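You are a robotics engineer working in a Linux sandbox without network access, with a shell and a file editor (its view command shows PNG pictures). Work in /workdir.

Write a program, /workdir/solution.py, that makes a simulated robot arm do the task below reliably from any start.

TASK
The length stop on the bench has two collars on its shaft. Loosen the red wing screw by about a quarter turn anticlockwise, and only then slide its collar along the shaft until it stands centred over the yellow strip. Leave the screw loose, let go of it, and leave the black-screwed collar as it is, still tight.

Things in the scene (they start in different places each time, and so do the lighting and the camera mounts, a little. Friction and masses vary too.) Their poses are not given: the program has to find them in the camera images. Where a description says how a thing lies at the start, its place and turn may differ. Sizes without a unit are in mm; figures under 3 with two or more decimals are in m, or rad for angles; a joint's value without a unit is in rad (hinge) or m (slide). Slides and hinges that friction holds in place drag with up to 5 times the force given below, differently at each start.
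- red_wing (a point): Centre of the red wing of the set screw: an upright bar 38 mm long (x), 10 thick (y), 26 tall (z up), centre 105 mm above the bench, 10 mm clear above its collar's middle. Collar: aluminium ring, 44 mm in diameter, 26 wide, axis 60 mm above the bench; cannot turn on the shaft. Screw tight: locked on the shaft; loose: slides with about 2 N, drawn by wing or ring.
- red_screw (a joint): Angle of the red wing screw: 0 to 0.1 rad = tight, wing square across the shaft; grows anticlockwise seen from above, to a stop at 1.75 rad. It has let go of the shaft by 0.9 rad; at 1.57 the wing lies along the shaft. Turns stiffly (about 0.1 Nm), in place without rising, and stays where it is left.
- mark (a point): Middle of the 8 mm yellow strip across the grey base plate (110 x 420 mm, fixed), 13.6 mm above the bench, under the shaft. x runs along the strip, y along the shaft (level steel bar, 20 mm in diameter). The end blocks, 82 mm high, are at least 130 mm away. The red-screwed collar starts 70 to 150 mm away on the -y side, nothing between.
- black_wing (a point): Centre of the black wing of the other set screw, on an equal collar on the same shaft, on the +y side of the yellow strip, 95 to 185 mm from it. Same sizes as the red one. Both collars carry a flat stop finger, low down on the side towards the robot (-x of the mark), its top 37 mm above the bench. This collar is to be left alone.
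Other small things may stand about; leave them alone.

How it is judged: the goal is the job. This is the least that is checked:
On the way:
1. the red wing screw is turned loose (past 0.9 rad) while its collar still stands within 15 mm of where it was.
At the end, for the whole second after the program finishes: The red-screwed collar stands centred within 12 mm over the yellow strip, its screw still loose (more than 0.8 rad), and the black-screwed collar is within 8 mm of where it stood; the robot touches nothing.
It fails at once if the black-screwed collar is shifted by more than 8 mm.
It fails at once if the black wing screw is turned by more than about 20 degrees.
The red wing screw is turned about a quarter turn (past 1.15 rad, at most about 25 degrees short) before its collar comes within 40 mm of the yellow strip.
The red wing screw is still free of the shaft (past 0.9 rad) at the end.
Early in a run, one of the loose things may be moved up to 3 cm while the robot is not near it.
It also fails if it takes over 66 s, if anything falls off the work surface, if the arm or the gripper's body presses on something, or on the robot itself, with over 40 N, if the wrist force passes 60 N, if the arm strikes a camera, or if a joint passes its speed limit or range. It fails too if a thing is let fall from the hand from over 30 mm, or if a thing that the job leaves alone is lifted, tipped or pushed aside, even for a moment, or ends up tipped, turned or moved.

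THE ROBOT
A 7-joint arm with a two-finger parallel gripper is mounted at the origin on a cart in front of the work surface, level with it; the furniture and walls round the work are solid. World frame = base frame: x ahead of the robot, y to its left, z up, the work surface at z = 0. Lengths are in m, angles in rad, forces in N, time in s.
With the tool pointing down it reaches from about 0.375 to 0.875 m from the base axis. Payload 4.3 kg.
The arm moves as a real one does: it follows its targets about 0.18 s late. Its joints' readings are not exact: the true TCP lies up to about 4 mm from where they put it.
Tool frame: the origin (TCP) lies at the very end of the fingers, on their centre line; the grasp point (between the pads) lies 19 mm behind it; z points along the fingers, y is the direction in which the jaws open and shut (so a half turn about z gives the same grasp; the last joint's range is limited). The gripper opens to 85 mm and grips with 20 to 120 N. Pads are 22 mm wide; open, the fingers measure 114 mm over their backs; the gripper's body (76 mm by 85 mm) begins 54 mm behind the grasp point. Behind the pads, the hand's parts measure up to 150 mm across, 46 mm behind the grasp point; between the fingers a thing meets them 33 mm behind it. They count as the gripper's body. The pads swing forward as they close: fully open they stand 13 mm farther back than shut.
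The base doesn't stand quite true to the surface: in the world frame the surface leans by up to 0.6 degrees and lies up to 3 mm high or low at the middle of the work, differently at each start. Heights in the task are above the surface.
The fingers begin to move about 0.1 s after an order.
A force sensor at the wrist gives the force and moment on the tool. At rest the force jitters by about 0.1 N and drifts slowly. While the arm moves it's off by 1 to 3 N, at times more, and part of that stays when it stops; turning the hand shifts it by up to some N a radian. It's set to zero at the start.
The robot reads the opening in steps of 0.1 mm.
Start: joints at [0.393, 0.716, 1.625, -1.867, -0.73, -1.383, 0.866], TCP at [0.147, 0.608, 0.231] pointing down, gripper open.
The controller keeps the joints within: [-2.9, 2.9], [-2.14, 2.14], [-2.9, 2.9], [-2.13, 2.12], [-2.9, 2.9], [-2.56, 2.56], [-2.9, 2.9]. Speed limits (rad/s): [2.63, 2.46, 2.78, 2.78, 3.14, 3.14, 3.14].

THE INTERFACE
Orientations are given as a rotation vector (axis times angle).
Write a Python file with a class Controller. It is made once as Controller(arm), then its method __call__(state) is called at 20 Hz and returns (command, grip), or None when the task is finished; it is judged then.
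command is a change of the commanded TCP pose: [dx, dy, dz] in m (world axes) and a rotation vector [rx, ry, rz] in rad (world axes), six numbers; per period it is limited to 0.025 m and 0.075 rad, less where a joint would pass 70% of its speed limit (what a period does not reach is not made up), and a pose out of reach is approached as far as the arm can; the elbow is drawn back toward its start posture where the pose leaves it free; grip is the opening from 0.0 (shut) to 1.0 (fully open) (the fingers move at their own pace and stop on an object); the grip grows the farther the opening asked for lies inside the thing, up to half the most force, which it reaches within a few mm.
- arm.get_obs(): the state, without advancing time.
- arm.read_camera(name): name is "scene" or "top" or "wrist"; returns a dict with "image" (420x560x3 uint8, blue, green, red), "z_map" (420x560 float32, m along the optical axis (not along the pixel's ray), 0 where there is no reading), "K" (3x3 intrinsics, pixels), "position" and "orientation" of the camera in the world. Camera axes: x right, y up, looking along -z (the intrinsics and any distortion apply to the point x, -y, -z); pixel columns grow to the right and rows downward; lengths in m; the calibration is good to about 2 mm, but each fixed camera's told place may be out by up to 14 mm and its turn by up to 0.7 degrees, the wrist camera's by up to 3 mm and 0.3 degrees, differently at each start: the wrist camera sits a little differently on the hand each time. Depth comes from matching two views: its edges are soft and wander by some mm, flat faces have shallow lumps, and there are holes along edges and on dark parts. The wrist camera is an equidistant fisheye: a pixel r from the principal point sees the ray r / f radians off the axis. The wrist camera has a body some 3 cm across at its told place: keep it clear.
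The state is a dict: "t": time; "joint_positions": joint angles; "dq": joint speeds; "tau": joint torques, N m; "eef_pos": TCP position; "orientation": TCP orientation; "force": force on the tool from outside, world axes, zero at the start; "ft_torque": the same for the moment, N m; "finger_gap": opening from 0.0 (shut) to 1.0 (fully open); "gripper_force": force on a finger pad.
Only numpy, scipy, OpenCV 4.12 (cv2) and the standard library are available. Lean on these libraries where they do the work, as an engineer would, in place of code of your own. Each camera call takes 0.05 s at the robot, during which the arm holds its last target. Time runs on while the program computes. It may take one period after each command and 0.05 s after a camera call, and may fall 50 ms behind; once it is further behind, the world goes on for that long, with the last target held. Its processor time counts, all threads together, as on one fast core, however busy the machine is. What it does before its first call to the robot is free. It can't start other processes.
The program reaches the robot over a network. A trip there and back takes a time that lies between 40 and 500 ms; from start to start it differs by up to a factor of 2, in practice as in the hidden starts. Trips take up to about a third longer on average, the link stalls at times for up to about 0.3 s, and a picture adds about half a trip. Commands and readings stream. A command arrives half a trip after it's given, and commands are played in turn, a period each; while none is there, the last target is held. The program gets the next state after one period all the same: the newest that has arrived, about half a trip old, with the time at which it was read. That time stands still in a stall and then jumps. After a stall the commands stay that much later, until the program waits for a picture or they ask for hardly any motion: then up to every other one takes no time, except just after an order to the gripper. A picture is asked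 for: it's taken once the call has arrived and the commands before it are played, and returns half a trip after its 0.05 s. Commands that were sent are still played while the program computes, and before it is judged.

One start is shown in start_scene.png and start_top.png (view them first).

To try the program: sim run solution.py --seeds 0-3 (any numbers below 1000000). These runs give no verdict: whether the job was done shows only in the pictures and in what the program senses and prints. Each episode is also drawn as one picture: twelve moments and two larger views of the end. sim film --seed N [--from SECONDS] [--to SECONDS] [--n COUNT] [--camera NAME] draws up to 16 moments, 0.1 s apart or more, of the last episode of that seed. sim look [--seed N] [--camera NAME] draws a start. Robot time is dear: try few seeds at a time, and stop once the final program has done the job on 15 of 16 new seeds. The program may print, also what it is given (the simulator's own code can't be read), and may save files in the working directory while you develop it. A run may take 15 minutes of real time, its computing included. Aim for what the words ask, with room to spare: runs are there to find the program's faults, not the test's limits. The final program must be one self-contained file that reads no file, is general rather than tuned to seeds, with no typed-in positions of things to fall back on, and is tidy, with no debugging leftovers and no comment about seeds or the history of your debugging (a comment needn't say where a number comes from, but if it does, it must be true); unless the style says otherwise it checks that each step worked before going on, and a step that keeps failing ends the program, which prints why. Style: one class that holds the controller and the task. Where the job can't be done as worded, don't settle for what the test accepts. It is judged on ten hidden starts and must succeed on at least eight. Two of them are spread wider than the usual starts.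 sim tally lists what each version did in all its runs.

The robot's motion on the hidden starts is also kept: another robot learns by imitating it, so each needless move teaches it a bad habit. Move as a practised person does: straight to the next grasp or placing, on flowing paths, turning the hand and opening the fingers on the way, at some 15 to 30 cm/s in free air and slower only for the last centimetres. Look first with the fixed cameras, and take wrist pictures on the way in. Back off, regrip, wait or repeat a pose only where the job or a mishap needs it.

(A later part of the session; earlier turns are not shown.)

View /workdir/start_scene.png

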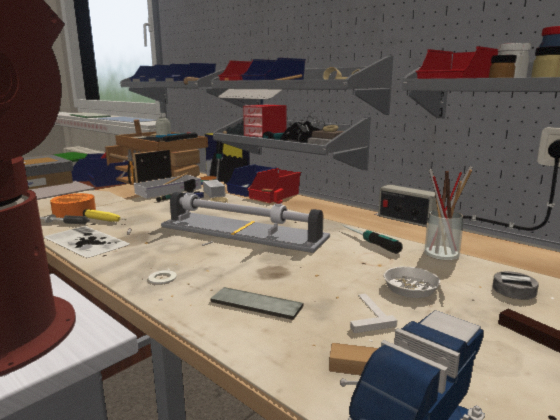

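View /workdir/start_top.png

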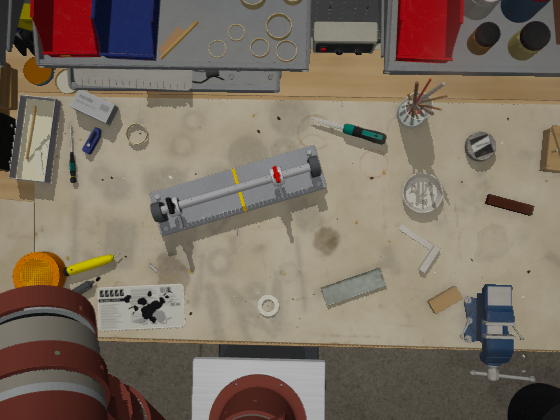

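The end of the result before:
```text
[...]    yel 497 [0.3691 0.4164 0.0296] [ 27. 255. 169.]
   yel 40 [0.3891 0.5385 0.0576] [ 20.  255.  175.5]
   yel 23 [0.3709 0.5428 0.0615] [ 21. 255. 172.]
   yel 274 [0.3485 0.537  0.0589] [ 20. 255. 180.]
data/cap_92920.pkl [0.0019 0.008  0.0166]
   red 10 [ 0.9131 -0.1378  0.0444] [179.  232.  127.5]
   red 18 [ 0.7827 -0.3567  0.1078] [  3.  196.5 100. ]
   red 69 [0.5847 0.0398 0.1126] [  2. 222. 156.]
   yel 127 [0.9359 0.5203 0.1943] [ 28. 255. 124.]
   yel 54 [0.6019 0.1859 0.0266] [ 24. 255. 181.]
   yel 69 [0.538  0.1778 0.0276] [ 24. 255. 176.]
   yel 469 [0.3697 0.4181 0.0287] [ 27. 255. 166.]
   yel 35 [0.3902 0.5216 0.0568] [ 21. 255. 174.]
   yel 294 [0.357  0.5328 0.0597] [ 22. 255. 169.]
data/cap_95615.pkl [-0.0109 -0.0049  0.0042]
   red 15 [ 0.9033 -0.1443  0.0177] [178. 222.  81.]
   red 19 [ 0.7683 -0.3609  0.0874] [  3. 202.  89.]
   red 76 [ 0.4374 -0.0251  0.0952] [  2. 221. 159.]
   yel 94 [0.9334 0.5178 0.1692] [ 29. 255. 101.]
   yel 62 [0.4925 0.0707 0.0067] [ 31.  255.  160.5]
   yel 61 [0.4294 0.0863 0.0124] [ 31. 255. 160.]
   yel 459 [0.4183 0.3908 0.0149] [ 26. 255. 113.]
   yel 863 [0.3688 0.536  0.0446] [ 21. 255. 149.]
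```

```bash
cd /workdir; cat > exp1.py <<'E'
import itertools, pickle
import cv2, numpy as np
from scipy.spatial.transform import Rotation as Rot
np.set_printoptions(precision=4,suppress=True,linewidth=200)
DT=.05
class Controller:
    def __init__(s, arm):
        s.arm=arm; s.g=s.run(); s.grip=1.
    def __call__(s, st):
        s.st=st
        return next(s.g,None)
    def top(s):
        d=s.arm.read_camera('top');K=d['K']
        v,u=np.mgrid[:420,:560]
        r=np.dstack([(u-K[0,2])/K[0,0],-(v-K[1,2])/K[1,1],-np.ones(u.shape)])
        P=d['position']+(r*d['z_map'][...,None])@Rot.from_rotvec(d['orientation']).as_matrix().T
        h=cv2.cvtColor(d['image'],cv2.COLOR_BGR2HSV)
        m=((h[...,0]<8)|(h[...,0]>172))&(h[...,1]>140)&(h[...,2]>50)&(abs(P[...,2]-.1)<.03)&(P[...,0]<.7)&(P[...,0]>.3)&(abs(P[...,1])<.3)
        w=np.median(P[m],0)
        m=(h[...,0]>21)&(h[...,0]<35)&(h[...,1]>200)&(h[...,2]>60)&(np.linalg.norm(P-w,axis=2)<.2)
        k=P[m].mean(0)
        return d,w,k
    def go(s,p,yaw,T,grip):
        p0,y0,g0=s.p.copy(),s.yaw,s.grip;n=int(T/DT)
        for i in range(1,n+1):
            u=i/n;u=u*u*(3-2*u)
            q=p0+(p-p0)*u;y=y0+(yaw-y0)*u;s.grip=g0+(grip-g0)*u
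            c=np.r_[q-s.p,0,0,y-s.yaw];s.p,s.yaw=q,y
            yield c,s.grip
    def run(s):
        d,w,k=s.top()
        s.p=s.st['eef_pos'].copy();M=Rot.from_rotvec(s.st['orientation']).as_matrix();s.yaw=np.arctan2(M[1,0],M[0,0])
        yaw=np.arctan2(*(k-w)[1::-1])-np.pi/2
        out=[d]
        yield from s.go(np.r_[w[:2],.165],yaw,3.5,.5)
        for i in range(2):
            o=s.arm.read_camera('wrist');o['st']=s.arm.get_obs();out.append(o)
            print(o['st']['t'],s.p,o['st']['eef_pos'],o['position'],o['st']['joint_positions'],o['st']['force'],o['st']['finger_gap'])
        yield from s.go(s.p,yaw+1.57,2,.12)
        for i in range(2):
            o=s.arm.read_camera('wrist');o['st']=s.arm.get_obs();out.append(o)
            print(o['st']['t'],s.p,o['st']['eef_pos'],o['position'],o['st']['joint_positions'],o['st']['force'],o['st']['finger_gap'])
        pickle.dump(out,open("data/w_%d.pkl"%(abs(d["position"][0])*1e7%100000),"wb"))
E
sim run exp1.py --seeds 0-3; python3 -c "
import pickle,glob,cv2,numpy as np
D=[pickle.load(open(f,'rb')) for f in sorted(glob.glob('data/w_*'))]
cv2.imwrite('a.png',np.vstack([np.hstack([d[i]['image'] for d in D[:3]]) for i in (1,4)]))
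o=[]
for d in D:
  z=d[1]['z_map'];a=cv2.applyColorMap(np.clip((.33-z)/0.15*255,0,255).astype(np.uint8),cv2.COLORMAP_JET)
  o.append(np.vstack([x[170:300,200:320] for x in (d[1]['image'],a)]))
cv2.imwrite('b.png',cv2.resize(np.hstack(o),None,fx=4,fy=4,interpolation=0))
"; ls pics
```

View /workdir/a.png

View /workdir/b.png

```text
seed 0: ran (9.88 s)
  peaks (forces smoothed over 0.04 s; joint_speed as a share of its limit): {'wrist_N': 4.15, 'joint_speed': 0.71}
  printed:
    4.5583 [ 0.5825 -0.0499  0.165 ] [ 0.5813 -0.0451  0.1672] [ 0.6368 -0.0725  0.3079] [-0.4002  0.4832  0.5631 -1.8321 -0.316  -0.9128  0.6043] [ 1.0591 -0.7513 -0.1117] 0.5004918032786885
    5.1083 [ 0.5825 -0.0499  0.165 ] [ 0.579  -0.0459  0.1651] [ 0.6417 -0.0794  0.3076] [-0.401   0.4857  0.5648 -1.8351 -0.3205 -0.9152  0.609 ] [ 0.4457 -1.2862 -0.1149] 0.5004918032786885
    7.875 [ 0.5825 -0.0499  0.165 ] [ 0.579  -0.0458  0.1654] [0.615  0.0157 0.3083] [-0.8213  0.5245  1.1642 -1.9991 -0.581  -1.0024 -0.6402] [0.1625 0.3698 0.0183] 0.11971896955503512
    8.425 [ 0.5825 -0.0499  0.165 ] [ 0.5789 -0.0458  0.1651] [0.6122 0.017  0.3075] [-0.8213  0.5252  1.1642 -1.9991 -0.5812 -1.0026 -0.6435] [ 0.1277  0.0557 -0.0037] 0.11971896955503512
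seed 1: ran (9.06 s)
  peaks (forces smoothed over 0.04 s; joint_speed as a share of its limit): {'wrist_N': 3.23, 'joint_speed': 0.57}
  printed:
    4.2417 [0.6232 0.032  0.165 ] [0.6228 0.0335 0.1655] [0.6882 0.0525 0.3085] [-0.5156  0.5683  0.9411 -1.821  -0.5318 -1.0278  0.2397] [-0.4692 -0.1787 -0.1934] 0.5004918032786885
    4.7167 [0.6232 0.032  0.165 ] [0.6238 0.0325 0.1661] [0.6928 0.0469 0.3087] [-0.5218  0.5699  0.9493 -1.821  -0.5373 -1.0312  0.2461] [-0.7608  0.1051 -0.0994] 0.5004918032786885
    7.15 [0.6232 0.032  0.165 ] [0.6235 0.0322 0.1654] [0.6123 0.1018 0.3084] [-0.8345  0.765   1.4988 -1.9365 -0.8105 -1.2593 -1.0071] [0.0888 0.9241 0.1227] 0.11971896955503512
    7.65 [0.6232 0.032  0.165 ] [0.6233 0.0317 0.1654] [0.6091 0.1009 0.3081] [-0.8345  0.7651  1.4988 -1.9366 -0.8111 -1.2607 -1.0164] [0.1814 0.3967 0.0749] 0.11971896955503512
seed 2: ran (10.64 s)
  peaks (forces smoothed over 0.04 s; joint_speed as a share of its limit): {'wrist_N': 4.0, 'joint_speed': 0.62}
  printed:
    4.7333 [0.5847 0.0398 0.165 ] [0.5847 0.0413 0.1658] [0.6516 0.042  0.3086] [-0.3743  0.4862  0.7337 -1.874  -0.3996 -0.9318  0.4099] [ 0.3621 -0.4224  0.5189] 0.5004918032786885
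    5.6 [0.5847 0.0398 0.165 ] [0.5856 0.0403 0.1658] [0.656  0.0361 0.3089] [-0.3805  0.4876  0.7405 -1.874  -0.404  -0.9337  0.4158] [-0.3086 -0.0346  0.0052] 0.5004918032786885
    8.4 [0.5847 0.0398 0.165 ] [0.5846 0.0395 0.1652] [0.5919 0.1099 0.3079] [-0.7371  0.5659  1.2682 -2.0057 -0.6323 -1.0466 -0.8667] [ 0.1785  0.1095 -0.0329] 0.11971896955503512
    9.0667 [0.5847 0.0398 0.165 ] [0.5847 0.0398 0.1654] [0.5888 0.11   0.3079] [-0.7371  0.5659  1.2691 -2.0057 -0.6325 -1.0469 -0.8696] [ 0.1444 -0.1802 -0.1524] 0.11971896955503512
seed 3: ran (10.31 s)
  peaks (forces smoothed over 0.04 s; joint_speed as a share of its limit): {'wrist_N': 5.99, 'joint_speed': 0.73}
  printed:
    4.7167 [ 0.4754 -0.1002  0.165 ] [ 0.462  -0.0757  0.1642] [ 0.5288 -0.0697  0.3063] [ 0.0218  0.4374 -0.1026 -1.9247  0.0576 -0.7926 -0.3084] [-0.0939  0.1085 -0.3187] 0.5004918032786885
    5.3917 [ 0.4754 -0.1002  0.165 ] [ 0.4628 -0.0766  0.1642] [ 0.535  -0.0755  0.3061] [ 0.0216  0.4392 -0.1025 -1.9221  0.0544 -0.7944 -0.3066] [-0.1247 -0.1342 -0.2351] 0.5004918032786885
    8.1917 [ 0.4754 -0.1002  0.165 ] [ 0.4627 -0.0776  0.1645] [ 0.4653 -0.0054  0.3066] [-0.2824  0.3374  0.2887 -2.0633 -0.1545 -0.7567 -1.6575] [-0.1984 -0.3882 -0.3188] 0.11971896955503512
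    8.7917 [ 0.4754 -0.1002  0.165 ] [ 0.4627 -0.0775  0.1644] [ 0.4618 -0.0052  0.306 ] [-0.2824  0.3369  0.2887 -2.0645 -0.1545 -0.7548 -1.6616] [-0.0563  0.0957 -0.2307] 0.11971896955503512
seed 0 drawn, picture: /workdir/pics/film_10_0.png
seed 1 drawn, picture: /workdir/pics/film_10_1.png
seed 2 drawn, picture: /workdir/pics/film_10_2.png
seed 3 drawn, picture: /workdir/pics/film_10_3.png
4 run
film_10_0.png
film_10_1.png
film_10_2.png
film_10_3.png
```

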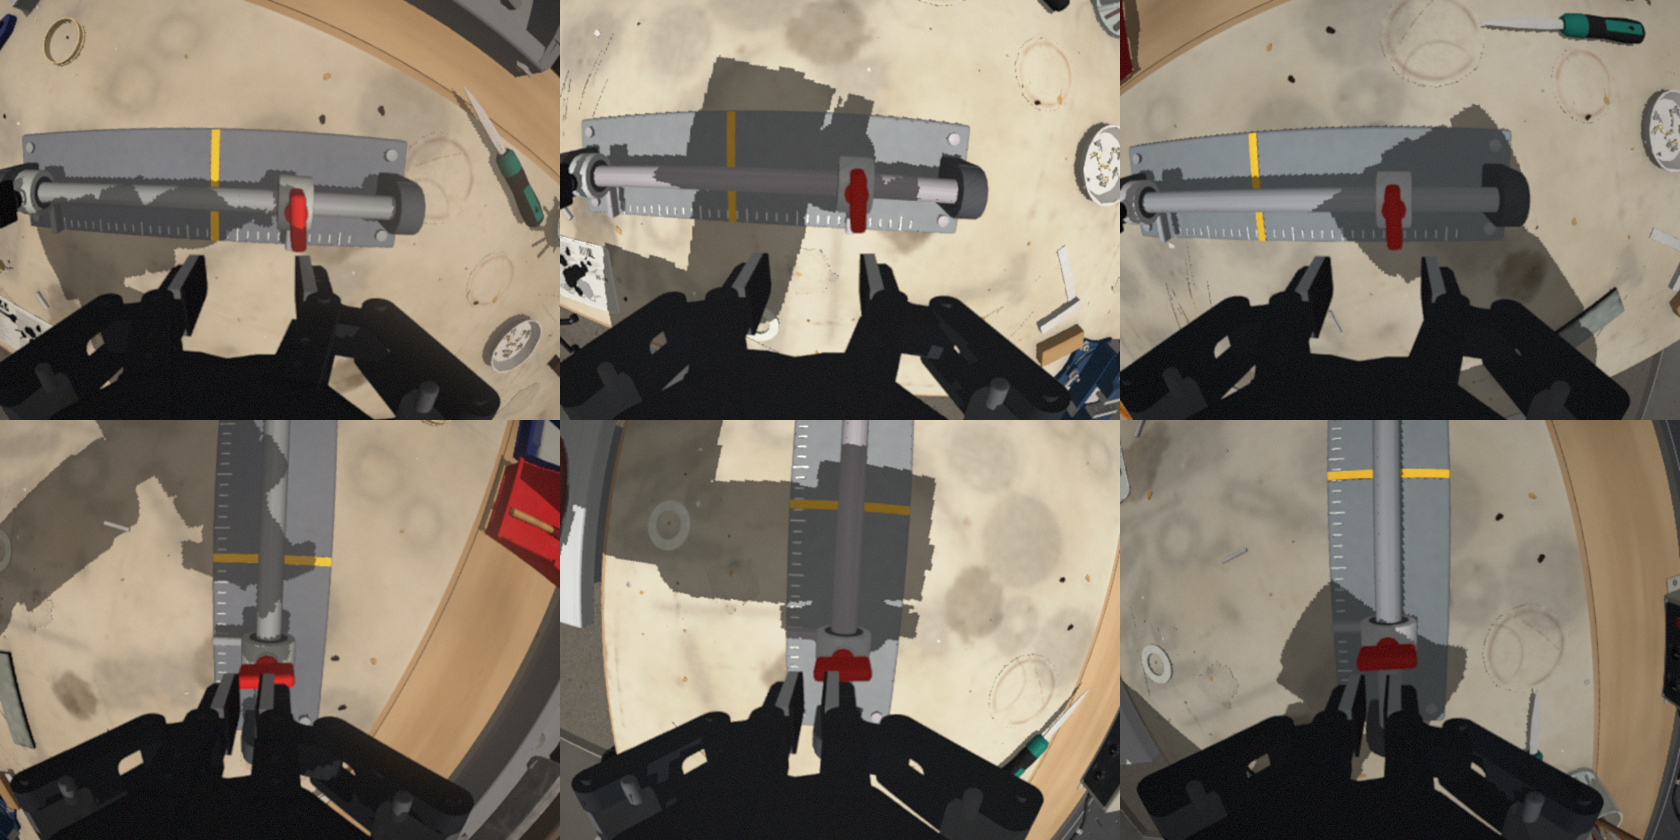

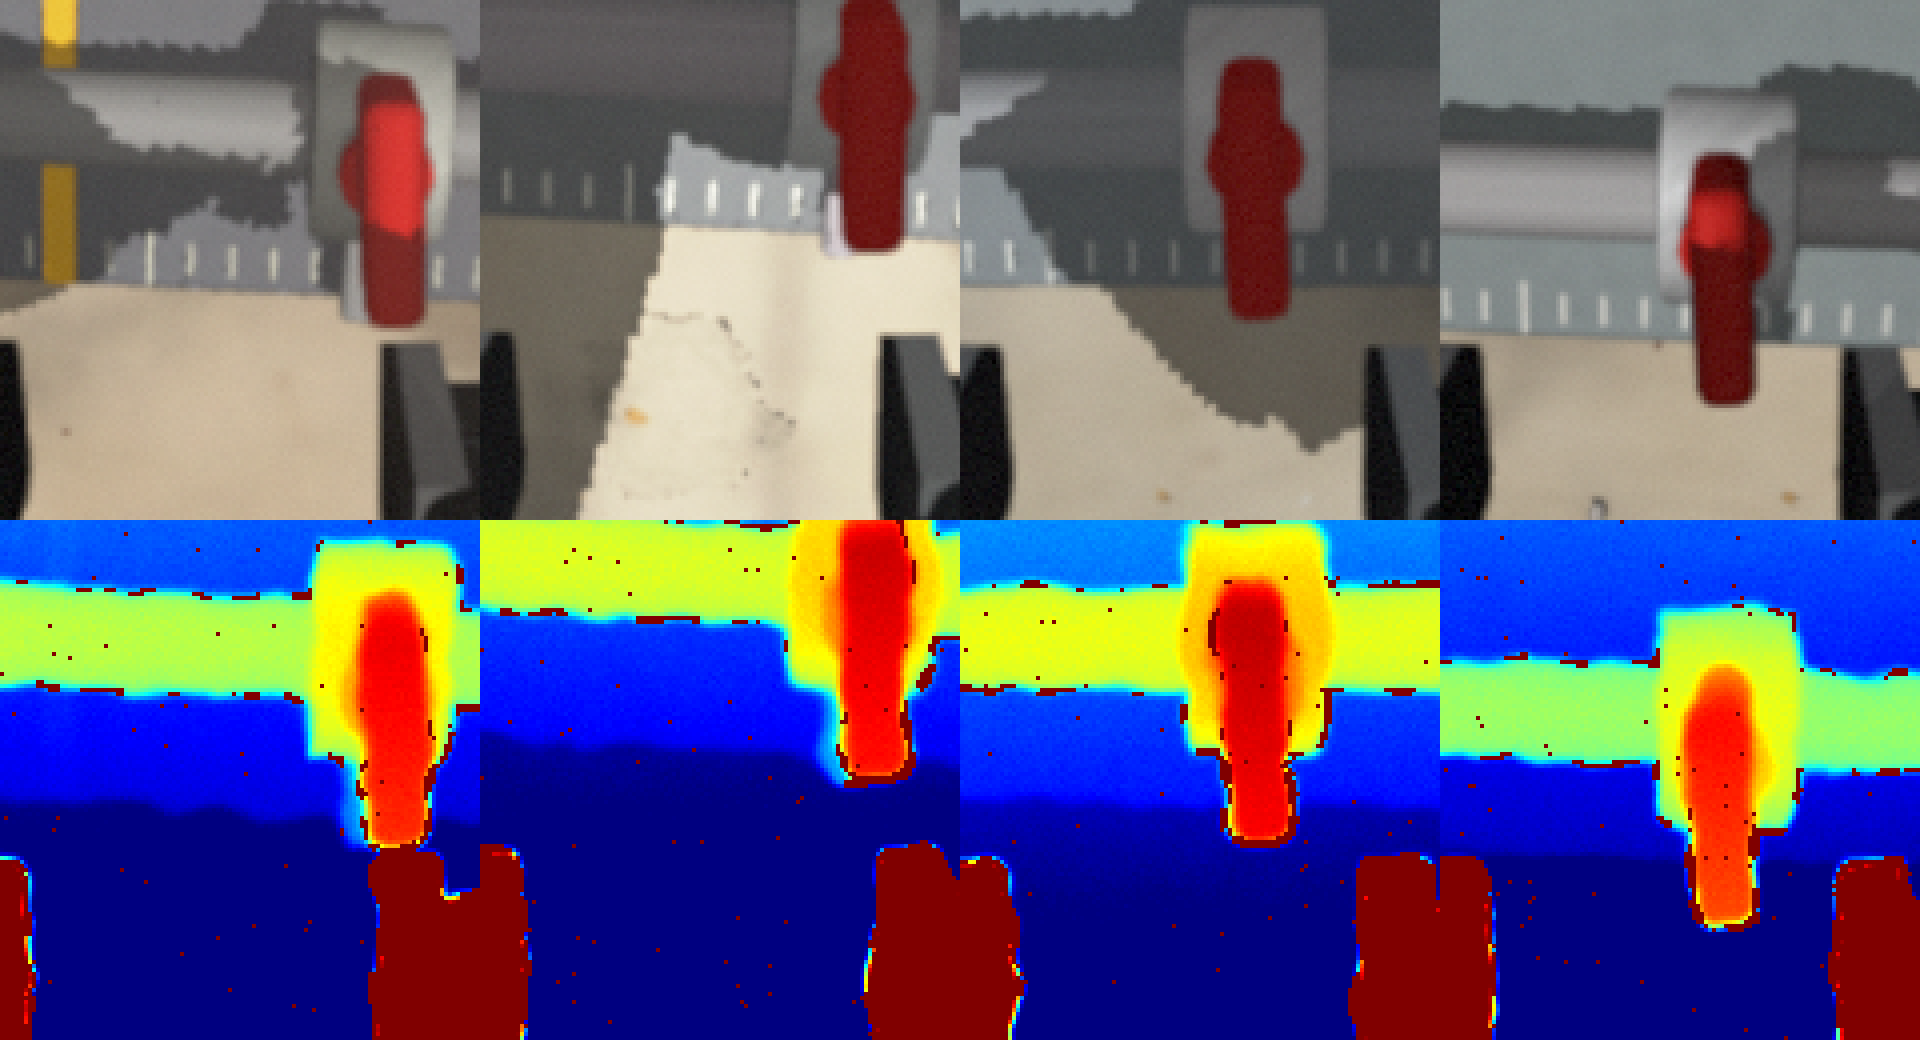

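```bash
cd /workdir; cat > v3.py <<'E'
import pickle,glob,cv2,numpy as np
from scipy.spatial.transform import Rotation as R
from scipy.optimize import least_squares
np.set_printoptions(precision=1,suppress=True,linewidth=200)
ims=[]
for f in sorted(glob.glob('data/w_*')):
  print(f)
  row=[]
  for d in pickle.load(open(f,'rb'))[1:]:
    K=d['K'];c=d['position']
    v,u=np.mgrid[:420,:560]
    x,y=(u-K[0,2])/K[0,0],-(v-K[1,2])/K[1,1];t=np.hypot(x,y);s=np.tan(t)/t
    r=np.dstack([x*s,y*s,-np.ones(u.shape)])@R.from_rotvec(d['orientation']).as_matrix().T
    P=c+r*d['z_map'][...,None];ok=d['z_map']>0
    h=cv2.cvtColor(d['image'],cv2.COLOR_BGR2HSV)
    near=np.linalg.norm(P[...,:2]-d['st']['eef_pos'][:2],axis=2)<.2
    red=((h[...,0]<8)|(h[...,0]>172))&(h[...,1]>120)&(h[...,2]>40)&near
    yel=(h[...,0]>17)&(h[...,0]<35)&(h[...,1]>150)&(h[...,2]>50)&near&ok
    zy=np.median(P[yel][:,2]);er=cv2.erode(red.astype(np.uint8),np.ones((7,7)))>0
    zt=np.median(P[er&ok][:,2])
    on=lambda m,z:c+r[m]*((z-c[2])/r[m][:,2])[:,None]
    Y=on(yel,zy)[:,:2];m=Y.mean(0);a=np.linalg.svd(Y-m,full_matrices=False)[2][0];a*=np.sign(a[0]);b=np.array([-a[1],a[0]])
    s=(Y-m)@a;m=m+a*(s.max()+s.min())/2
    L=np.dstack([(P[...,:2]-m)@a,(P[...,:2]-m)@b,P[...,2]-zy+.0136])
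    S=L[ok&(abs(L[...,0])<.008)&(abs(L[...,2]-.067)<.007)&(abs(L[...,1])<.15)]
    o=least_squares(lambda p:np.hypot(S[:,0]-p[0]-p[1]*S[:,1],S[:,2]-p[2]-p[3]*S[:,1])-.01,[0,0,.06,0],loss='soft_l1',f_scale=.0005).x
    W=on(red&(cv2.dilate((er&ok).astype(np.uint8),np.ones((15,15)))>0),zy+.1044)[:,:2]-m
    print('zy %.1f top-zy %.1f len %.1f yaw %.2f'%(zy*1e3,(zt-zy)*1e3,np.ptp(s)*1e3,np.degrees(np.arctan2(a[1],a[0]))),m*1e3,'shaft',o*1e3,'wing',np.array([(W@a).min(),(W@a).max(),(W@b).min(),(W@b).max()])*1e3)
    vv,uu=np.nonzero(er&ok);v0,u0=int(vv.mean()),int(uu.mean())
    row.append(cv2.resize(cv2.convertScaleAbs(d['image'][v0-45:v0+45,u0-45:u0+45],alpha=1.6),None,fx=5,fy=5,interpolation=2))
  ims.append(np.vstack([row[1],row[3]]))
cv2.imwrite('a.png',np.hstack(ims))
D=[pickle.load(open(f,'rb')) for f in sorted(glob.glob('data/cap*'))]
cv2.imwrite('b.png',cv2.resize(np.hstack([D[i]['scene']['image'][190:270,240:330] for i in (1,2)]),None,fx=9,fy=9,interpolation=2))
E
python3 v3.py
```

View /workdir/a.png

View /workdir/b.png

View /workdir/pics/film_10_3.png

```text
data/w_1207.pkl
zy 13.6 top-zy 104.4 len 106.5 yaw 20.20 [609.   84.9] shaft [ 0.4 -1.6 59.9  6.6] wing [-16.5  23.6 -78.  -63.9]
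zy 13.6 top-zy 104.3 len 107.2 yaw 20.30 [609.1  85. ] shaft [ 0.3  1.9 59.9  5.8] wing [-16.6  23.7 -78.7 -64.6]
zy 13.2 top-zy 101.1 len 106.8 yaw 20.09 [608.8  83.8] shaft [ 0.6 -3.2 59.9  4. ] wing [-17.1  19.2 -77.2 -54.2]
zy 13.3 top-zy 99.7 len 106.8 yaw 20.22 [608.7  83.7] shaft [ 0.9  0.8 59.9  4.3] wing [-16.7  19.4 -77.4 -54.2]
data/w_19571.pkl
zy 12.8 top-zy 104.6 len 105.8 yaw 8.58 [465.5  22.8] shaft [-0.9  5.7 59.8  0.7] wing [ -19.6   19.8 -120.1 -106.2]
zy 13.0 top-zy 104.4 len 106.5 yaw 8.51 [465.4  22.7] shaft [-0.6  7.5 59.6 -0. ] wing [ -18.8   20.9 -120.8 -106.9]
zy 12.5 top-zy 100.2 len 105.8 yaw 8.20 [465.7  24.9] shaft [-0.6  0.1 59.7 -1.1] wing [ -19.2   16.6 -118.3  -97. ]
zy 12.4 top-zy 99.5 len 107.0 yaw 8.27 [465.8  25. ] shaft [-0.8  0.4 59.8 -2.8] wing [ -19.9   16.  -119.3  -96.7]
data/w_88968.pkl
zy 21.6 top-zy 102.2 len 106.4 yaw -16.41 [618.8  76.4] shaft [-0.4  0.6 59.3 11.8] wing [ -16.6   22.7 -141.1 -127.7]
zy 21.5 top-zy 102.3 len 106.0 yaw -16.51 [618.7  76.6] shaft [-0.2  0.4 59.5 12.3] wing [ -16.    24.1 -141.9 -128.3]
zy 21.0 top-zy 101.2 len 106.5 yaw -16.60 [620.7  77.4] shaft [ 0.1 -3.6 59.2  9.6] wing [ -17.5   19.  -137.3 -116.8]
zy 20.8 top-zy 101.3 len 106.1 yaw -16.61 [620.9  77.5] shaft [-0.3 -4.6 59.4  8.9] wing [ -17.7   18.5 -137.2 -116.8]
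data/w_92920.pkl
zy 13.7 top-zy 103.9 len 106.3 yaw 6.22 [560.2 178.3] shaft [-0.8  4.4 60.   7.5] wing [ -17.8   23.4 -149.3 -135.6]
zy 13.8 top-zy 103.9 len 106.6 yaw 6.26 [560.2 178.5] shaft [-0.8  4.2 60.   8.5] wing [ -18.5   23.3 -149.8 -136.6]
zy 14.1 top-zy 102.4 len 106.8 yaw 6.30 [563.5 179.7] shaft [-0.9  2.8 60.  10.2] wing [ -19.4   17.3 -146.4 -126.3]
zy 14.1 top-zy 102.3 len 106.6 yaw 6.09 [563.5 179.8] shaft [-0.9 -1.8 60.  11.4] wing [ -18.9   17.5 -146.8 -126.1]
```

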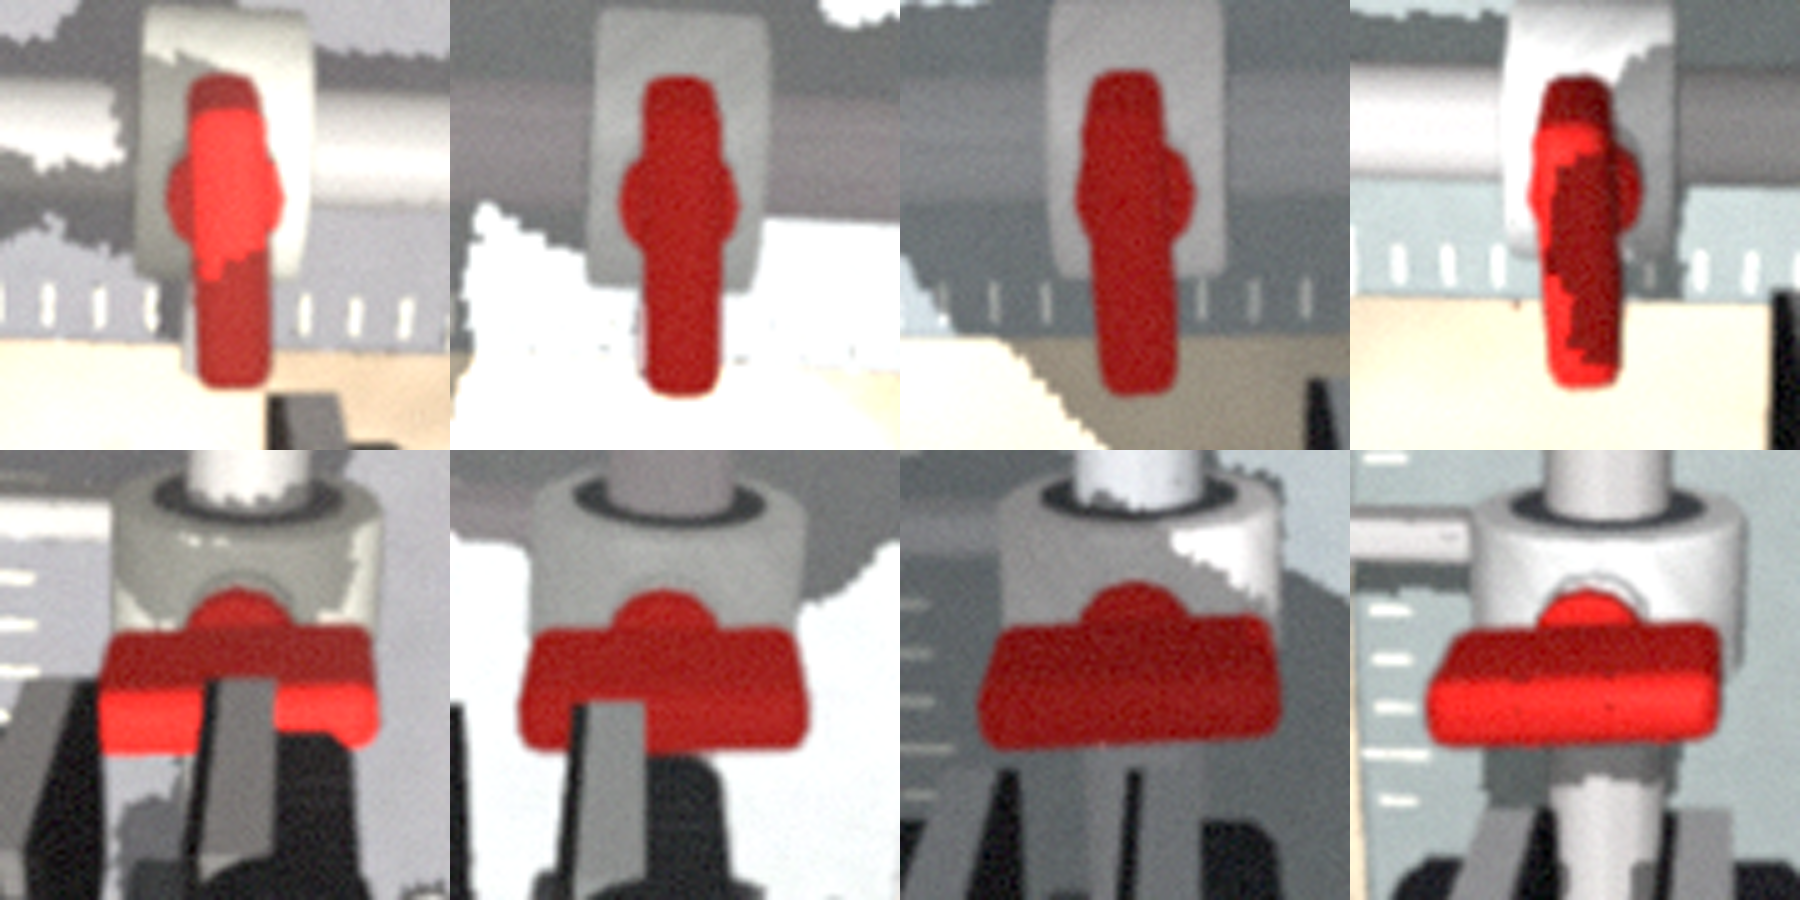

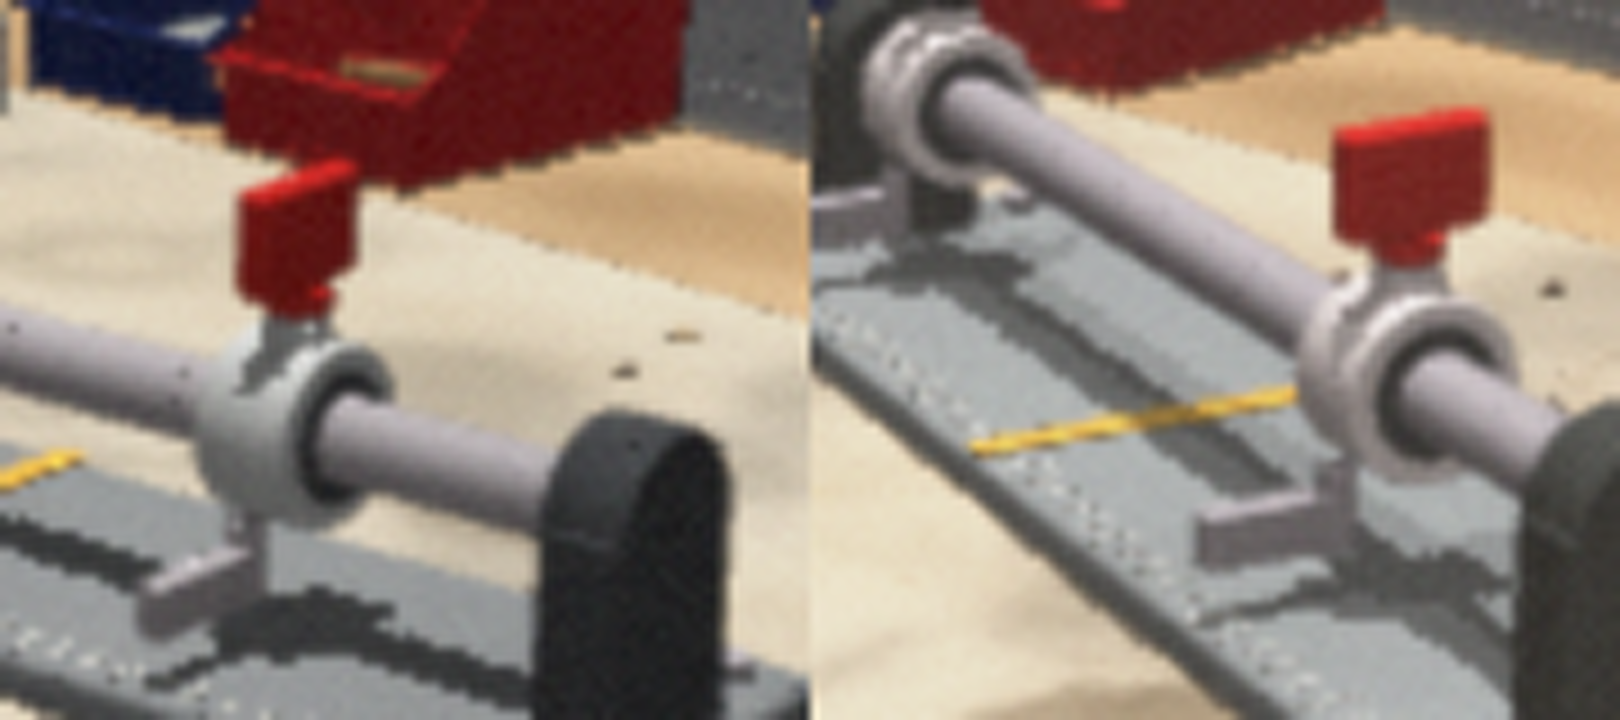

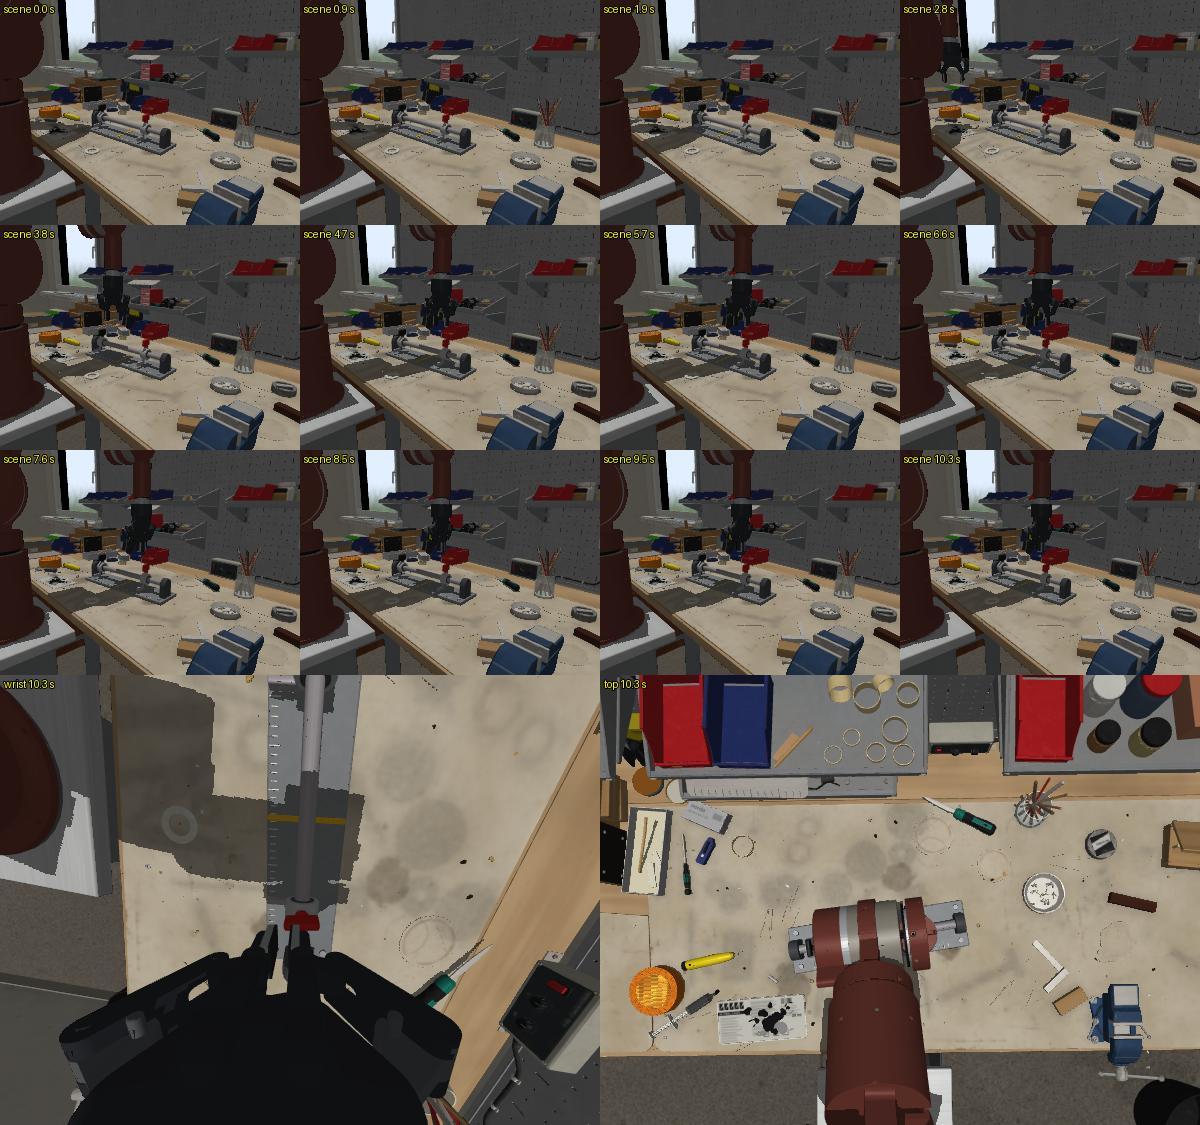

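```bash
cd /workdir; cat > solution.py <<'E'
"""Loosen the red wing screw of the length stop and slide its collar over the yellow strip.

The top camera finds the length stop and a wrist picture on the way in measures it. One grasp
of the wing serves for both the turn and the slide. A last wrist picture checks the result.
Lengths are in m, angles in rad, forces in N.
"""
from itertools import combinations
from types import SimpleNamespace

import cv2
import numpy as np
from scipy.interpolate import BPoly
from scipy.optimize import least_squares
from scipy.spatial.transform import Rotation

PERIOD = 0.05
UP = np.array([0.0, 0.0, 1.0])
FULL_OPENING = 0.085

# The length stop. Heights are above the bench.
STRIP_Z, STRIP_LENGTH = 0.0136, 0.107
SHAFT_Z, SHAFT_RADIUS = 0.060, 0.010
WING_BOTTOM_Z, WING_TOP_Z = 0.092, 0.118
WING_LENGTH, WING_THICKNESS = 0.038, 0.010
HUB_Z, HUB_RADIUS = 0.091, 0.0085

# The hand. Heights are those of the fingertips above the bench.
LOOK_Z, GRASP_Z = 0.175, 0.098
LOOK_SHORT = 0.015              # stopping short keeps the fingers out of the view of the wing
OPEN, SHUT = 0.45, 0.0
TRAVEL_SPEED, APPROACH_SPEED, SLIDE_SPEED = 0.28, 0.12, 0.10
TURN_SPEED = 0.9

# Giving way to the screw and the shaft while the wing is held.
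FORCE_DEADBAND = 3.0
ADMITTANCE = 0.0                # m/s per N
FORCE_LIMIT = 40.0

# What counts as done.
LOOSE_ANGLE, MIN_LOOSE_ANGLE = np.pi / 2, 1.3
CENTRED_WITHIN = 0.005
ATTEMPTS = 3


class Controller:
    """Runs the task as a generator that yields one (command, grip) each period.

    A step that did not work raises RuntimeError with the reason.
    """

    def __init__(self, arm):
        self.arm = arm
        self.state = arm.get_obs()
        self.grip = 1.0
        self.force_zero = np.zeros(3)
        self.adopt_measured_pose()
        self.task = self.run()

    def __call__(self, state):
        self.state = state
        try:
            return next(self.task, None)
        except RuntimeError as error:
            print(f"Giving up: {error}.")
            return None

    # ---------------------------------------------------------------- task

    def run(self):
        stop = self.survey("top")
        yield from self.travel(stop)
        stop = self.survey("wrist")
        for _ in range(ATTEMPTS):
            try:
                yield from self.grasp_wing(stop)
                yield from self.loosen_screw(stop)
                yield from self.slide_collar(stop)
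            except RuntimeError as error:
                print(f"Letting go to look again: {error}.")
            yield from self.let_go(stop)
            stop = self.survey("wrist")
            result = (f"screw at {stop.screw_angle:.2f} rad, "
                      f"collar {abs(stop.to_go) * 1000:.1f} mm from the strip")
            if stop.screw_angle > MIN_LOOSE_ANGLE and abs(stop.to_go) < CENTRED_WITHIN:
                print(f"Done: {result}.")
                return
        raise RuntimeError(f"{result} after {ATTEMPTS} attempts")

    def travel(self, stop):
        """Swing round the robot's base to just short of the wing, shaping the hand on the way."""
        goal = stop.collar + (LOOK_Z - SHAFT_Z) * UP - LOOK_SHORT * (stop.across - stop.along)
        via = (self.position + goal) / 2
        mean_reach = (np.linalg.norm(self.position[:2]) + np.linalg.norm(goal[:2])) / 2
        via[:2] *= mean_reach / np.linalg.norm(via[:2])
        via[2] = max(self.position[2], goal[2])
        yield from self.move([via, goal], TRAVEL_SPEED, self.pointing_down(stop.yaw), grip=OPEN)

    def grasp_wing(self, stop):
        yield from self.catch_up()
        goal = stop.collar + (GRASP_Z - SHAFT_Z) * UP
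        drop = (self.position[2] - goal[2]) * UP
        yield from self.move([goal + 0.8 * drop, goal + 0.5 * drop, goal], APPROACH_SPEED,
                             self.pointing_down(stop.yaw + stop.screw_angle),
                             check=self.check_free)
        yield from self.set_fingers(SHUT)
        self.check_hold()

    def loosen_screw(self, stop):
        goal = self.pointing_down(stop.yaw + LOOSE_ANGLE)
        yield from self.move([self.position], SLIDE_SPEED, goal, check=self.check_hold)
        turned = yield from self.wait_until(lambda: self.angle_to(goal) < 0.2)
        if not turned:
            raise RuntimeError("the screw did not turn")
        self.check_hold()

    def slide_collar(self, stop):
        goal = self.position + stop.to_go * stop.along
        yield from self.move([goal], SLIDE_SPEED, check=self.check_hold, stiff_along=stop.along)
        arrived = yield from self.wait_until(
            lambda: abs((goal - self.state["eef_pos"]) @ stop.along) < 0.003,
            stiff_along=stop.along)
        if not arrived:
            raise RuntimeError("the collar did not reach the strip")

    def let_go(self, stop):
        yield from self.set_fingers(OPEN)
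        rise = stop.collar[2] + LOOK_Z - SHAFT_Z - self.position[2]
        yield from self.move([self.position + rise * UP], TRAVEL_SPEED)

    def check_free(self):
        if np.linalg.norm(self.state["force"]) > FORCE_LIMIT / 3:
            raise RuntimeError("the fingers met something on the way down")

    def check_hold(self):
        if abs(self.gap() - WING_THICKNESS) > 0.006:
            raise RuntimeError("the wing is not flat between the pads")
        if np.linalg.norm(self.state["force"]) > FORCE_LIMIT:
            raise RuntimeError("the wing resists too much")

    # -------------------------------------------------------------- motion

    @staticmethod
    def pointing_down(yaw):
        """Orientation with the fingers down and the pads parallel to the heading yaw."""
        return Rotation.from_euler("xz", [np.pi, yaw])

    def gap(self):
        return self.state["finger_gap"] * FULL_OPENING

    def angle_to(self, rotation):
        return (rotation * Rotation.from_rotvec(self.state["orientation"]).inv()).magnitude()

    def adopt_measured_pose(self):
        self.position = np.array(self.state["eef_pos"])
        self.rotation = Rotation.from_rotvec(self.state["orientation"])

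    def catch_up(self):
        """Go on from where the arm really is if its limits made it fall short of the target."""
        on_target = yield from self.wait_until(
            lambda: np.linalg.norm(self.state["eef_pos"] - self.position) < 0.002, timeout=0.4)
        if not on_target:
            self.adopt_measured_pose()

    def step(self, shift, turn, stiff_along=None):
        """One period's order. With the fingers shut the hand gives way to sideways loads."""
        if self.grip == SHUT:
            force = self.state["force"] - self.force_zero
            if stiff_along is not None:
                force = force - (force @ stiff_along) * stiff_along
            excess = force - np.clip(force, -FORCE_DEADBAND, FORCE_DEADBAND)
            shift = shift + ADMITTANCE * PERIOD * excess
        self.position = self.position + shift
        self.rotation = Rotation.from_rotvec(turn) * self.rotation
        return np.r_[shift, turn], self.grip

    def move(self, points, speed, rotation=None, grip=None, check=None, stiff_along=None):
        """Follow the Bezier curve with these control points, starting and stopping smoothly."""
        curve = BPoly(np.array([self.position, *points])[:, None], [0, 1])(np.linspace(0, 1, 200))
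        arc = np.r_[0, np.cumsum(np.linalg.norm(np.diff(curve, axis=0), axis=1))]
        turn = np.zeros(3) if rotation is None else (rotation * self.rotation.inv()).as_rotvec()
        cruise = max(arc[-1] / speed, np.linalg.norm(turn) / TURN_SPEED)
        ramp = np.clip(cruise / 3, 0.5, 0.9)
        shares = np.convolve(np.ones(int(cruise / PERIOD) + 1),
                             np.hanning(round(ramp / PERIOD) + 2)[1:-1])
        shares /= shares.sum()
        previous, first_grip = self.position, self.grip
        for share, progress in zip(shares, np.cumsum(shares)):
            if check:
                check()
            if grip is not None:
                self.grip = first_grip + (grip - first_grip) * progress
            point = np.array([np.interp(progress * arc[-1], arc, axis) for axis in curve.T])
            yield self.step(point - previous, share * turn, stiff_along)
            previous = point

    def wait_until(self, condition, timeout=2.5, stiff_along=None):
        """Hold the pose until the condition is met; returns whether it was in time."""
        deadline = self.state["t"] + timeout
        while not condition():
            if self.state["t"] > deadline:
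                return False
            yield self.step(np.zeros(3), np.zeros(3), stiff_along)
        return True

    def set_fingers(self, grip):
        self.grip = grip
        if grip == SHUT:
            moved = yield from self.wait_until(lambda: self.gap() < WING_THICKNESS + 0.003)
        else:
            moved = yield from self.wait_until(lambda: self.gap() > WING_THICKNESS + 0.006)
        if not moved:
            raise RuntimeError(f"the fingers stuck {self.gap() * 1000:.0f} mm apart")

    # ---------------------------------------------------------- perception

    def survey(self, camera):
        """Measure the length stop with one camera.

        Gives the centres of the strip (mark) and of the red-screwed collar, the directions
        across and along the shaft, the strip's heading (yaw), the screw's angle and how far
        the collar has yet to go.
        """
        for _ in range(ATTEMPTS):
            view = self.take_picture(camera)
            found = self.find_wing_and_strip(view)
            if found:
                break
        else:
            raise RuntimeError(f"the {camera} camera does not see the red wing and yellow strip")
        wing_pixels, mark, across = found
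        bench_z = mark[2] - STRIP_Z
        centre, along = mark + (SHAFT_Z - STRIP_Z) * UP, np.cross(UP, across)
        if camera == "wrist":
            centre, along = self.fit_shaft(view, centre, across, along)
            across = np.cross(along, UP)
        wing, wing_yaw = self.fit_wing(view, wing_pixels, bench_z)
        yaw = np.arctan2(across[1], across[0])
        to_go = (mark - wing) @ along
        return SimpleNamespace(
            collar=centre - to_go * along, across=across, along=along, yaw=yaw, to_go=to_go,
            screw_angle=(wing_yaw - yaw + np.pi / 4) % np.pi - np.pi / 4)

    def take_picture(self, camera):
        """A picture as HSV colours with, for each pixel, its world ray and its world point."""
        shot = self.arm.read_camera(camera)
        self.state = self.arm.get_obs()
        depth, intrinsics = shot["z_map"], shot["K"].astype(np.float32)
        rows, columns = np.indices(depth.shape, dtype=np.float32)
        x = (columns - intrinsics[0, 2]) / intrinsics[0, 0]
        y = (intrinsics[1, 2] - rows) / intrinsics[1, 1]
        if camera == "wrist":
            off_axis = np.maximum(cv2.magnitude(x, y), 1e-6)
            stretch = np.tan(off_axis) / off_axis
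            x, y = x * stretch, y * stretch
        rays = cv2.transform(cv2.merge([x, y, -np.ones_like(x)]),
                             Rotation.from_rotvec(shot["orientation"]).as_matrix())
        origin = np.asarray(shot["position"], np.float32)
        return SimpleNamespace(hsv=cv2.cvtColor(shot["image"], cv2.COLOR_BGR2HSV), origin=origin,
                               rays=rays, points=origin + rays * depth[..., None], valid=depth > 0)

    @staticmethod
    def on_level(view, pixels, z):
        """The x, y at which these pixels' rays meet the level z: sharper than the depth map."""
        rays = view.rays[pixels]
        return (view.origin[:2] + rays[:, :2] * (z - view.origin[2]) / rays[:, 2:]).astype("f4")

    @staticmethod
    def blobs(view, mask, z):
        """The (pixels, middle point) of each patch of the mask that lies near the height z."""
        _, labels, boxes, _ = cv2.connectedComponentsWithStats(mask)
        patches = []
        for label, (left, top, width, height, area) in enumerate(boxes[1:], start=1):
            if area < 15:
                continue
            rows, columns = np.nonzero(labels[top:top + height, left:left + width] == label)
            pixels = (rows + top, columns + left)
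            points = view.points[pixels][view.valid[pixels]]
            if len(points) and abs(np.median(points[:, 2]) - z) < 0.04:
                patches.append((pixels, np.median(points, axis=0)))
        return patches

    def find_strips(self, view):
        """The (middle, direction) of each pair of yellow patches that together form a strip."""
        yellow = cv2.inRange(view.hsv, (17, 140, 45), (37, 255, 255))
        for (one, one_at), (other, other_at) in combinations(self.blobs(view, yellow, STRIP_Z), 2):
            if np.linalg.norm(one_at - other_at) > STRIP_LENGTH:
                continue
            z = (one_at[2] + other_at[2]) / 2
            points = np.vstack([self.on_level(view, one, z), self.on_level(view, other, z)])
            middle, size, _ = cv2.minAreaRect(points)
            if abs(max(size) - STRIP_LENGTH) < 0.015 and min(size) < 0.014:
                direction = cv2.fitLine(points, cv2.DIST_L2, 0, 1e-5, 1e-4)[:2, 0]
                away_from_robot = np.sign(direction @ middle)
                yield np.r_[middle, z], np.r_[direction * away_from_robot, 0.0]

    def find_wing_and_strip(self, view):
        """The red patch that has the wing's size and stands on the shaft of a yellow strip."""
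        red = (cv2.inRange(view.hsv, (0, 120, 35), (8, 255, 255))
               | cv2.inRange(view.hsv, (171, 120, 35), (180, 255, 255)))
        patches = self.blobs(view, red, (WING_BOTTOM_Z + WING_TOP_Z) / 2)
        for mark, across in self.find_strips(view):
            for pixels, middle in patches:
                offset = middle - mark
                length = max(cv2.minAreaRect(self.on_level(view, pixels, middle[2]))[1])
                if (abs(offset @ across) < 0.02 and np.linalg.norm(offset[:2]) < 0.22
                        and abs(length - WING_LENGTH) < 0.014):
                    return pixels, mark, across
        return None

    @staticmethod
    def fit_shaft(view, centre, across, along):
        """Refine the shaft's axis (point over the strip, direction) with a cylinder fit."""
        points = view.points[::2, ::2][view.valid[::2, ::2]]
        x, y, z = np.array([across, along, UP]) @ (points - centre).T
        crown = (abs(x) < 0.8 * SHAFT_RADIUS) & (abs(y) < 0.15) & (abs(z - 0.008) < 0.006)
        if crown.sum() < 100:
            raise RuntimeError("the wrist camera does not see the shaft")
        x, y, z = x[crown], y[crown], z[crown]
        side, skew, lift, slope = least_squares(
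            lambda p: np.hypot(x - p[0] - p[1] * y, z - p[2] - p[3] * y) - SHAFT_RADIUS,
            np.zeros(4), loss="soft_l1", f_scale=0.0005).x
        direction = along + skew * across + slope * UP
        return centre + side * across + lift * UP, direction / np.linalg.norm(direction)

    def fit_wing(self, view, pixels, bench_z):
        """Middle of the wing's top and its heading, by fitting its shape to the red outline."""
        top_z = bench_z + WING_TOP_Z
        seen = self.on_level(view, pixels, top_z)
        angles = np.linspace(0, 2 * np.pi, 48, endpoint=False)
        directions = np.array([np.cos(angles), np.sin(angles)])
        reach = ((seen - view.origin[:2]) @ directions).max(axis=0)
        levels = bench_z + np.array([[WING_TOP_Z], [WING_BOTTOM_Z], [HUB_Z]])
        perspective = (view.origin[2] - top_z) / (view.origin[2] - levels)

        def misfit(p):
            x, y, yaw, edge_loss = p
            bar = (WING_LENGTH * abs(np.cos(angles - yaw))
                   + WING_THICKNESS * abs(np.sin(angles - yaw))) / 2
            parts = np.array([bar, bar, np.full_like(bar, HUB_RADIUS)])
            parts += ([x, y] - view.origin[:2]) @ directions
            return 1000 * ((parts * perspective).max(axis=0) - edge_loss - reach)

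        dx, dy, x, y = cv2.fitLine(seen, cv2.DIST_L2, 0, 1e-5, 1e-4)[:, 0].astype(float)
        x, y, yaw, _ = least_squares(misfit, [x, y, np.arctan2(dy, dx), 0.0], method="lm").x
        return np.array([x, y, top_z]), yaw
E
cat > off.py <<'E'
import pickle,glob,time,numpy as np,solution as S
np.set_printoptions(precision=4,suppress=True,linewidth=200)
class A:
    def get_obs(s): return dict(eef_pos=np.zeros(3),orientation=np.zeros(3))
    def read_camera(s,n): return s.d
a=A();c=S.Controller(a)
for f in sorted(glob.glob('data/w_*')):
    for i,d in enumerate(pickle.load(open(f,'rb'))):
        a.d=d;t=time.process_time()
        try: s=c.survey('wrist' if i else 'top');print(i,s.collar,s.along,'%.4f %.3f'%(s.to_go,s.screw_angle),'%.3f'%(time.process_time()-t))
        except RuntimeError as e: print(i,e)
E
OMP_NUM_THREADS=1 python3 off.py
cat > tail.py <<'E'


import pickle
np.set_printoptions(precision=4,suppress=True,linewidth=200)
Base=Controller
class Controller(Base):
    def __init__(s,arm):
        s.log=[];s.shots=[];s.phase='start';s.id=None
        outer=s
        class W:
            def get_obs(w): return arm.get_obs()
            def read_camera(w,n):
                d=arm.read_camera(n);outer.shots.append((n,d));return d
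        super().__init__(W())
    def survey(s,c):
        r=super().survey(c)
        print('%.2f'%s.state['t'],c,r.collar,'yaw %.3f slope %.4f togo %.4f screw %.3f'%(r.yaw,r.along[2],r.to_go,r.screw_angle),'lag',s.state['eef_pos']-s.position)
        return r
    def adopt_measured_pose(s):
        if s.log: print('RESYNC',s.state['eef_pos']-s.position)
        super().adopt_measured_pose()
    def __call__(s,st):
        r=super().__call__(st)
        g=s.task.gi_yieldfrom
        s.log.append(dict(st,phase=g.__name__ if g else 'end',cmd=s.position.copy(),ang=s.angle_to(s.rotation),grip=s.grip))
        if r is None:
            i=abs(s.shots[0][1]["position"][0])*1e7%100000
            import itertools
            print('id %d'%i,' | '.join('%s %.1fs F%.0f'%(k[:6],len(g)*.05,max(np.linalg.norm(l['force']) for l in g)) for k,g in ((k,list(g)) for k,g in itertools.groupby(s.log,lambda l:l['phase']))))
            q=np.array([l['joint_positions'] for l in s.log]);print('qmax',abs(q).max(0).round(2),'dq',np.abs([l['dq'] for l in s.log]).max(0).round(1))
            pickle.dump((s.log,s.shots),open('data/r_%d.pkl'%i,'wb'))
        return r
E
cat > show.py <<'E'
import pickle,sys,numpy as np
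np.set_printoptions(precision=1,suppress=True,linewidth=200,floatmode='fixed')
L,_=pickle.load(open('data/r_%s.pkl'%sys.argv[1],'rb'))
for l in L[::int(sys.argv[2])]:
    if l['phase']!='travel': print('%.2f'%l['t'],l['phase'][:6],l['eef_pos']*1e3,(l['eef_pos']-l['cmd'])*1e3,'a%.2f'%l['ang'],'F',l['force'],'Tz %.2f gap %.1f gf %.0f'%(l['ft_torque'][2],l['finger_gap']*85,l['gripper_force']),l['grip'])
E

```

```text
0 [0.6226 0.0318 0.0577] [-0.349   0.9371  0.    ] 0.0725 0.083 0.032
1 [0.6342 0.0175 0.0595] [-0.3467  0.9379  0.0069] 0.0719 0.078 0.031
2 [0.6342 0.0176 0.0595] [-0.345   0.9386  0.006 ] 0.0718 0.082 0.030
3 [0.6343 0.0164 0.0592] [-0.347   0.9379  0.0037] 0.0722 0.070 0.029
4 [0.6343 0.0165 0.0593] [-0.3453  0.9385  0.0039] 0.0718 0.075 0.028
0 [ 0.4765 -0.1007  0.0601] [-0.1499  0.9887  0.    ] 0.1147 0.090 0.027
1 [ 0.4811 -0.0908  0.059 ] [-0.1438  0.9896  0.0004] 0.1148 0.058 0.032
2 [ 0.4809 -0.0909  0.059 ] [-0.1401  0.9901 -0.0006] 0.1148 0.067 0.031
3 [ 0.4813 -0.088   0.0586] [-0.1432  0.9897 -0.    ] 0.1139 0.057 0.030
4 [ 0.4815 -0.0883  0.0589] [-0.1427  0.9898 -0.0028] 0.1144 0.058 0.030
0 [ 0.5851 -0.0511  0.0648] [ 0.286   0.9582 -0.    ] 0.1351 0.030 0.023
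1 [ 0.5808 -0.0507  0.0657] [0.2844 0.9587 0.0115] 0.1329 0.059 0.032
2 [ 0.5806 -0.0506  0.0657] [0.2848 0.9585 0.0121] 0.1330 0.063 0.033
3 [ 0.5836 -0.0488  0.0653] [0.2818 0.9594 0.0095] 0.1315 0.037 0.035
4 [ 0.5835 -0.0488  0.0654] [0.2816 0.9595 0.0088] 0.1316 0.039 0.033
0 [0.584  0.0407 0.0735] [-0.1148  0.9934  0.    ] 0.1417 0.049 0.024
1 [0.5744 0.0378 0.059 ] [-0.1049  0.9945  0.0079] 0.1411 0.080 0.033
2 [0.5742 0.0381 0.059 ] [-0.1047  0.9945  0.0083] 0.1413 0.076 0.034
3 [0.5778 0.0399 0.0589] [-0.1086  0.994   0.0107] 0.1405 0.055 0.032
4 [0.5779 0.0402 0.0589] [-0.1091  0.994   0.0118] 0.1403 0.055 0.038
```

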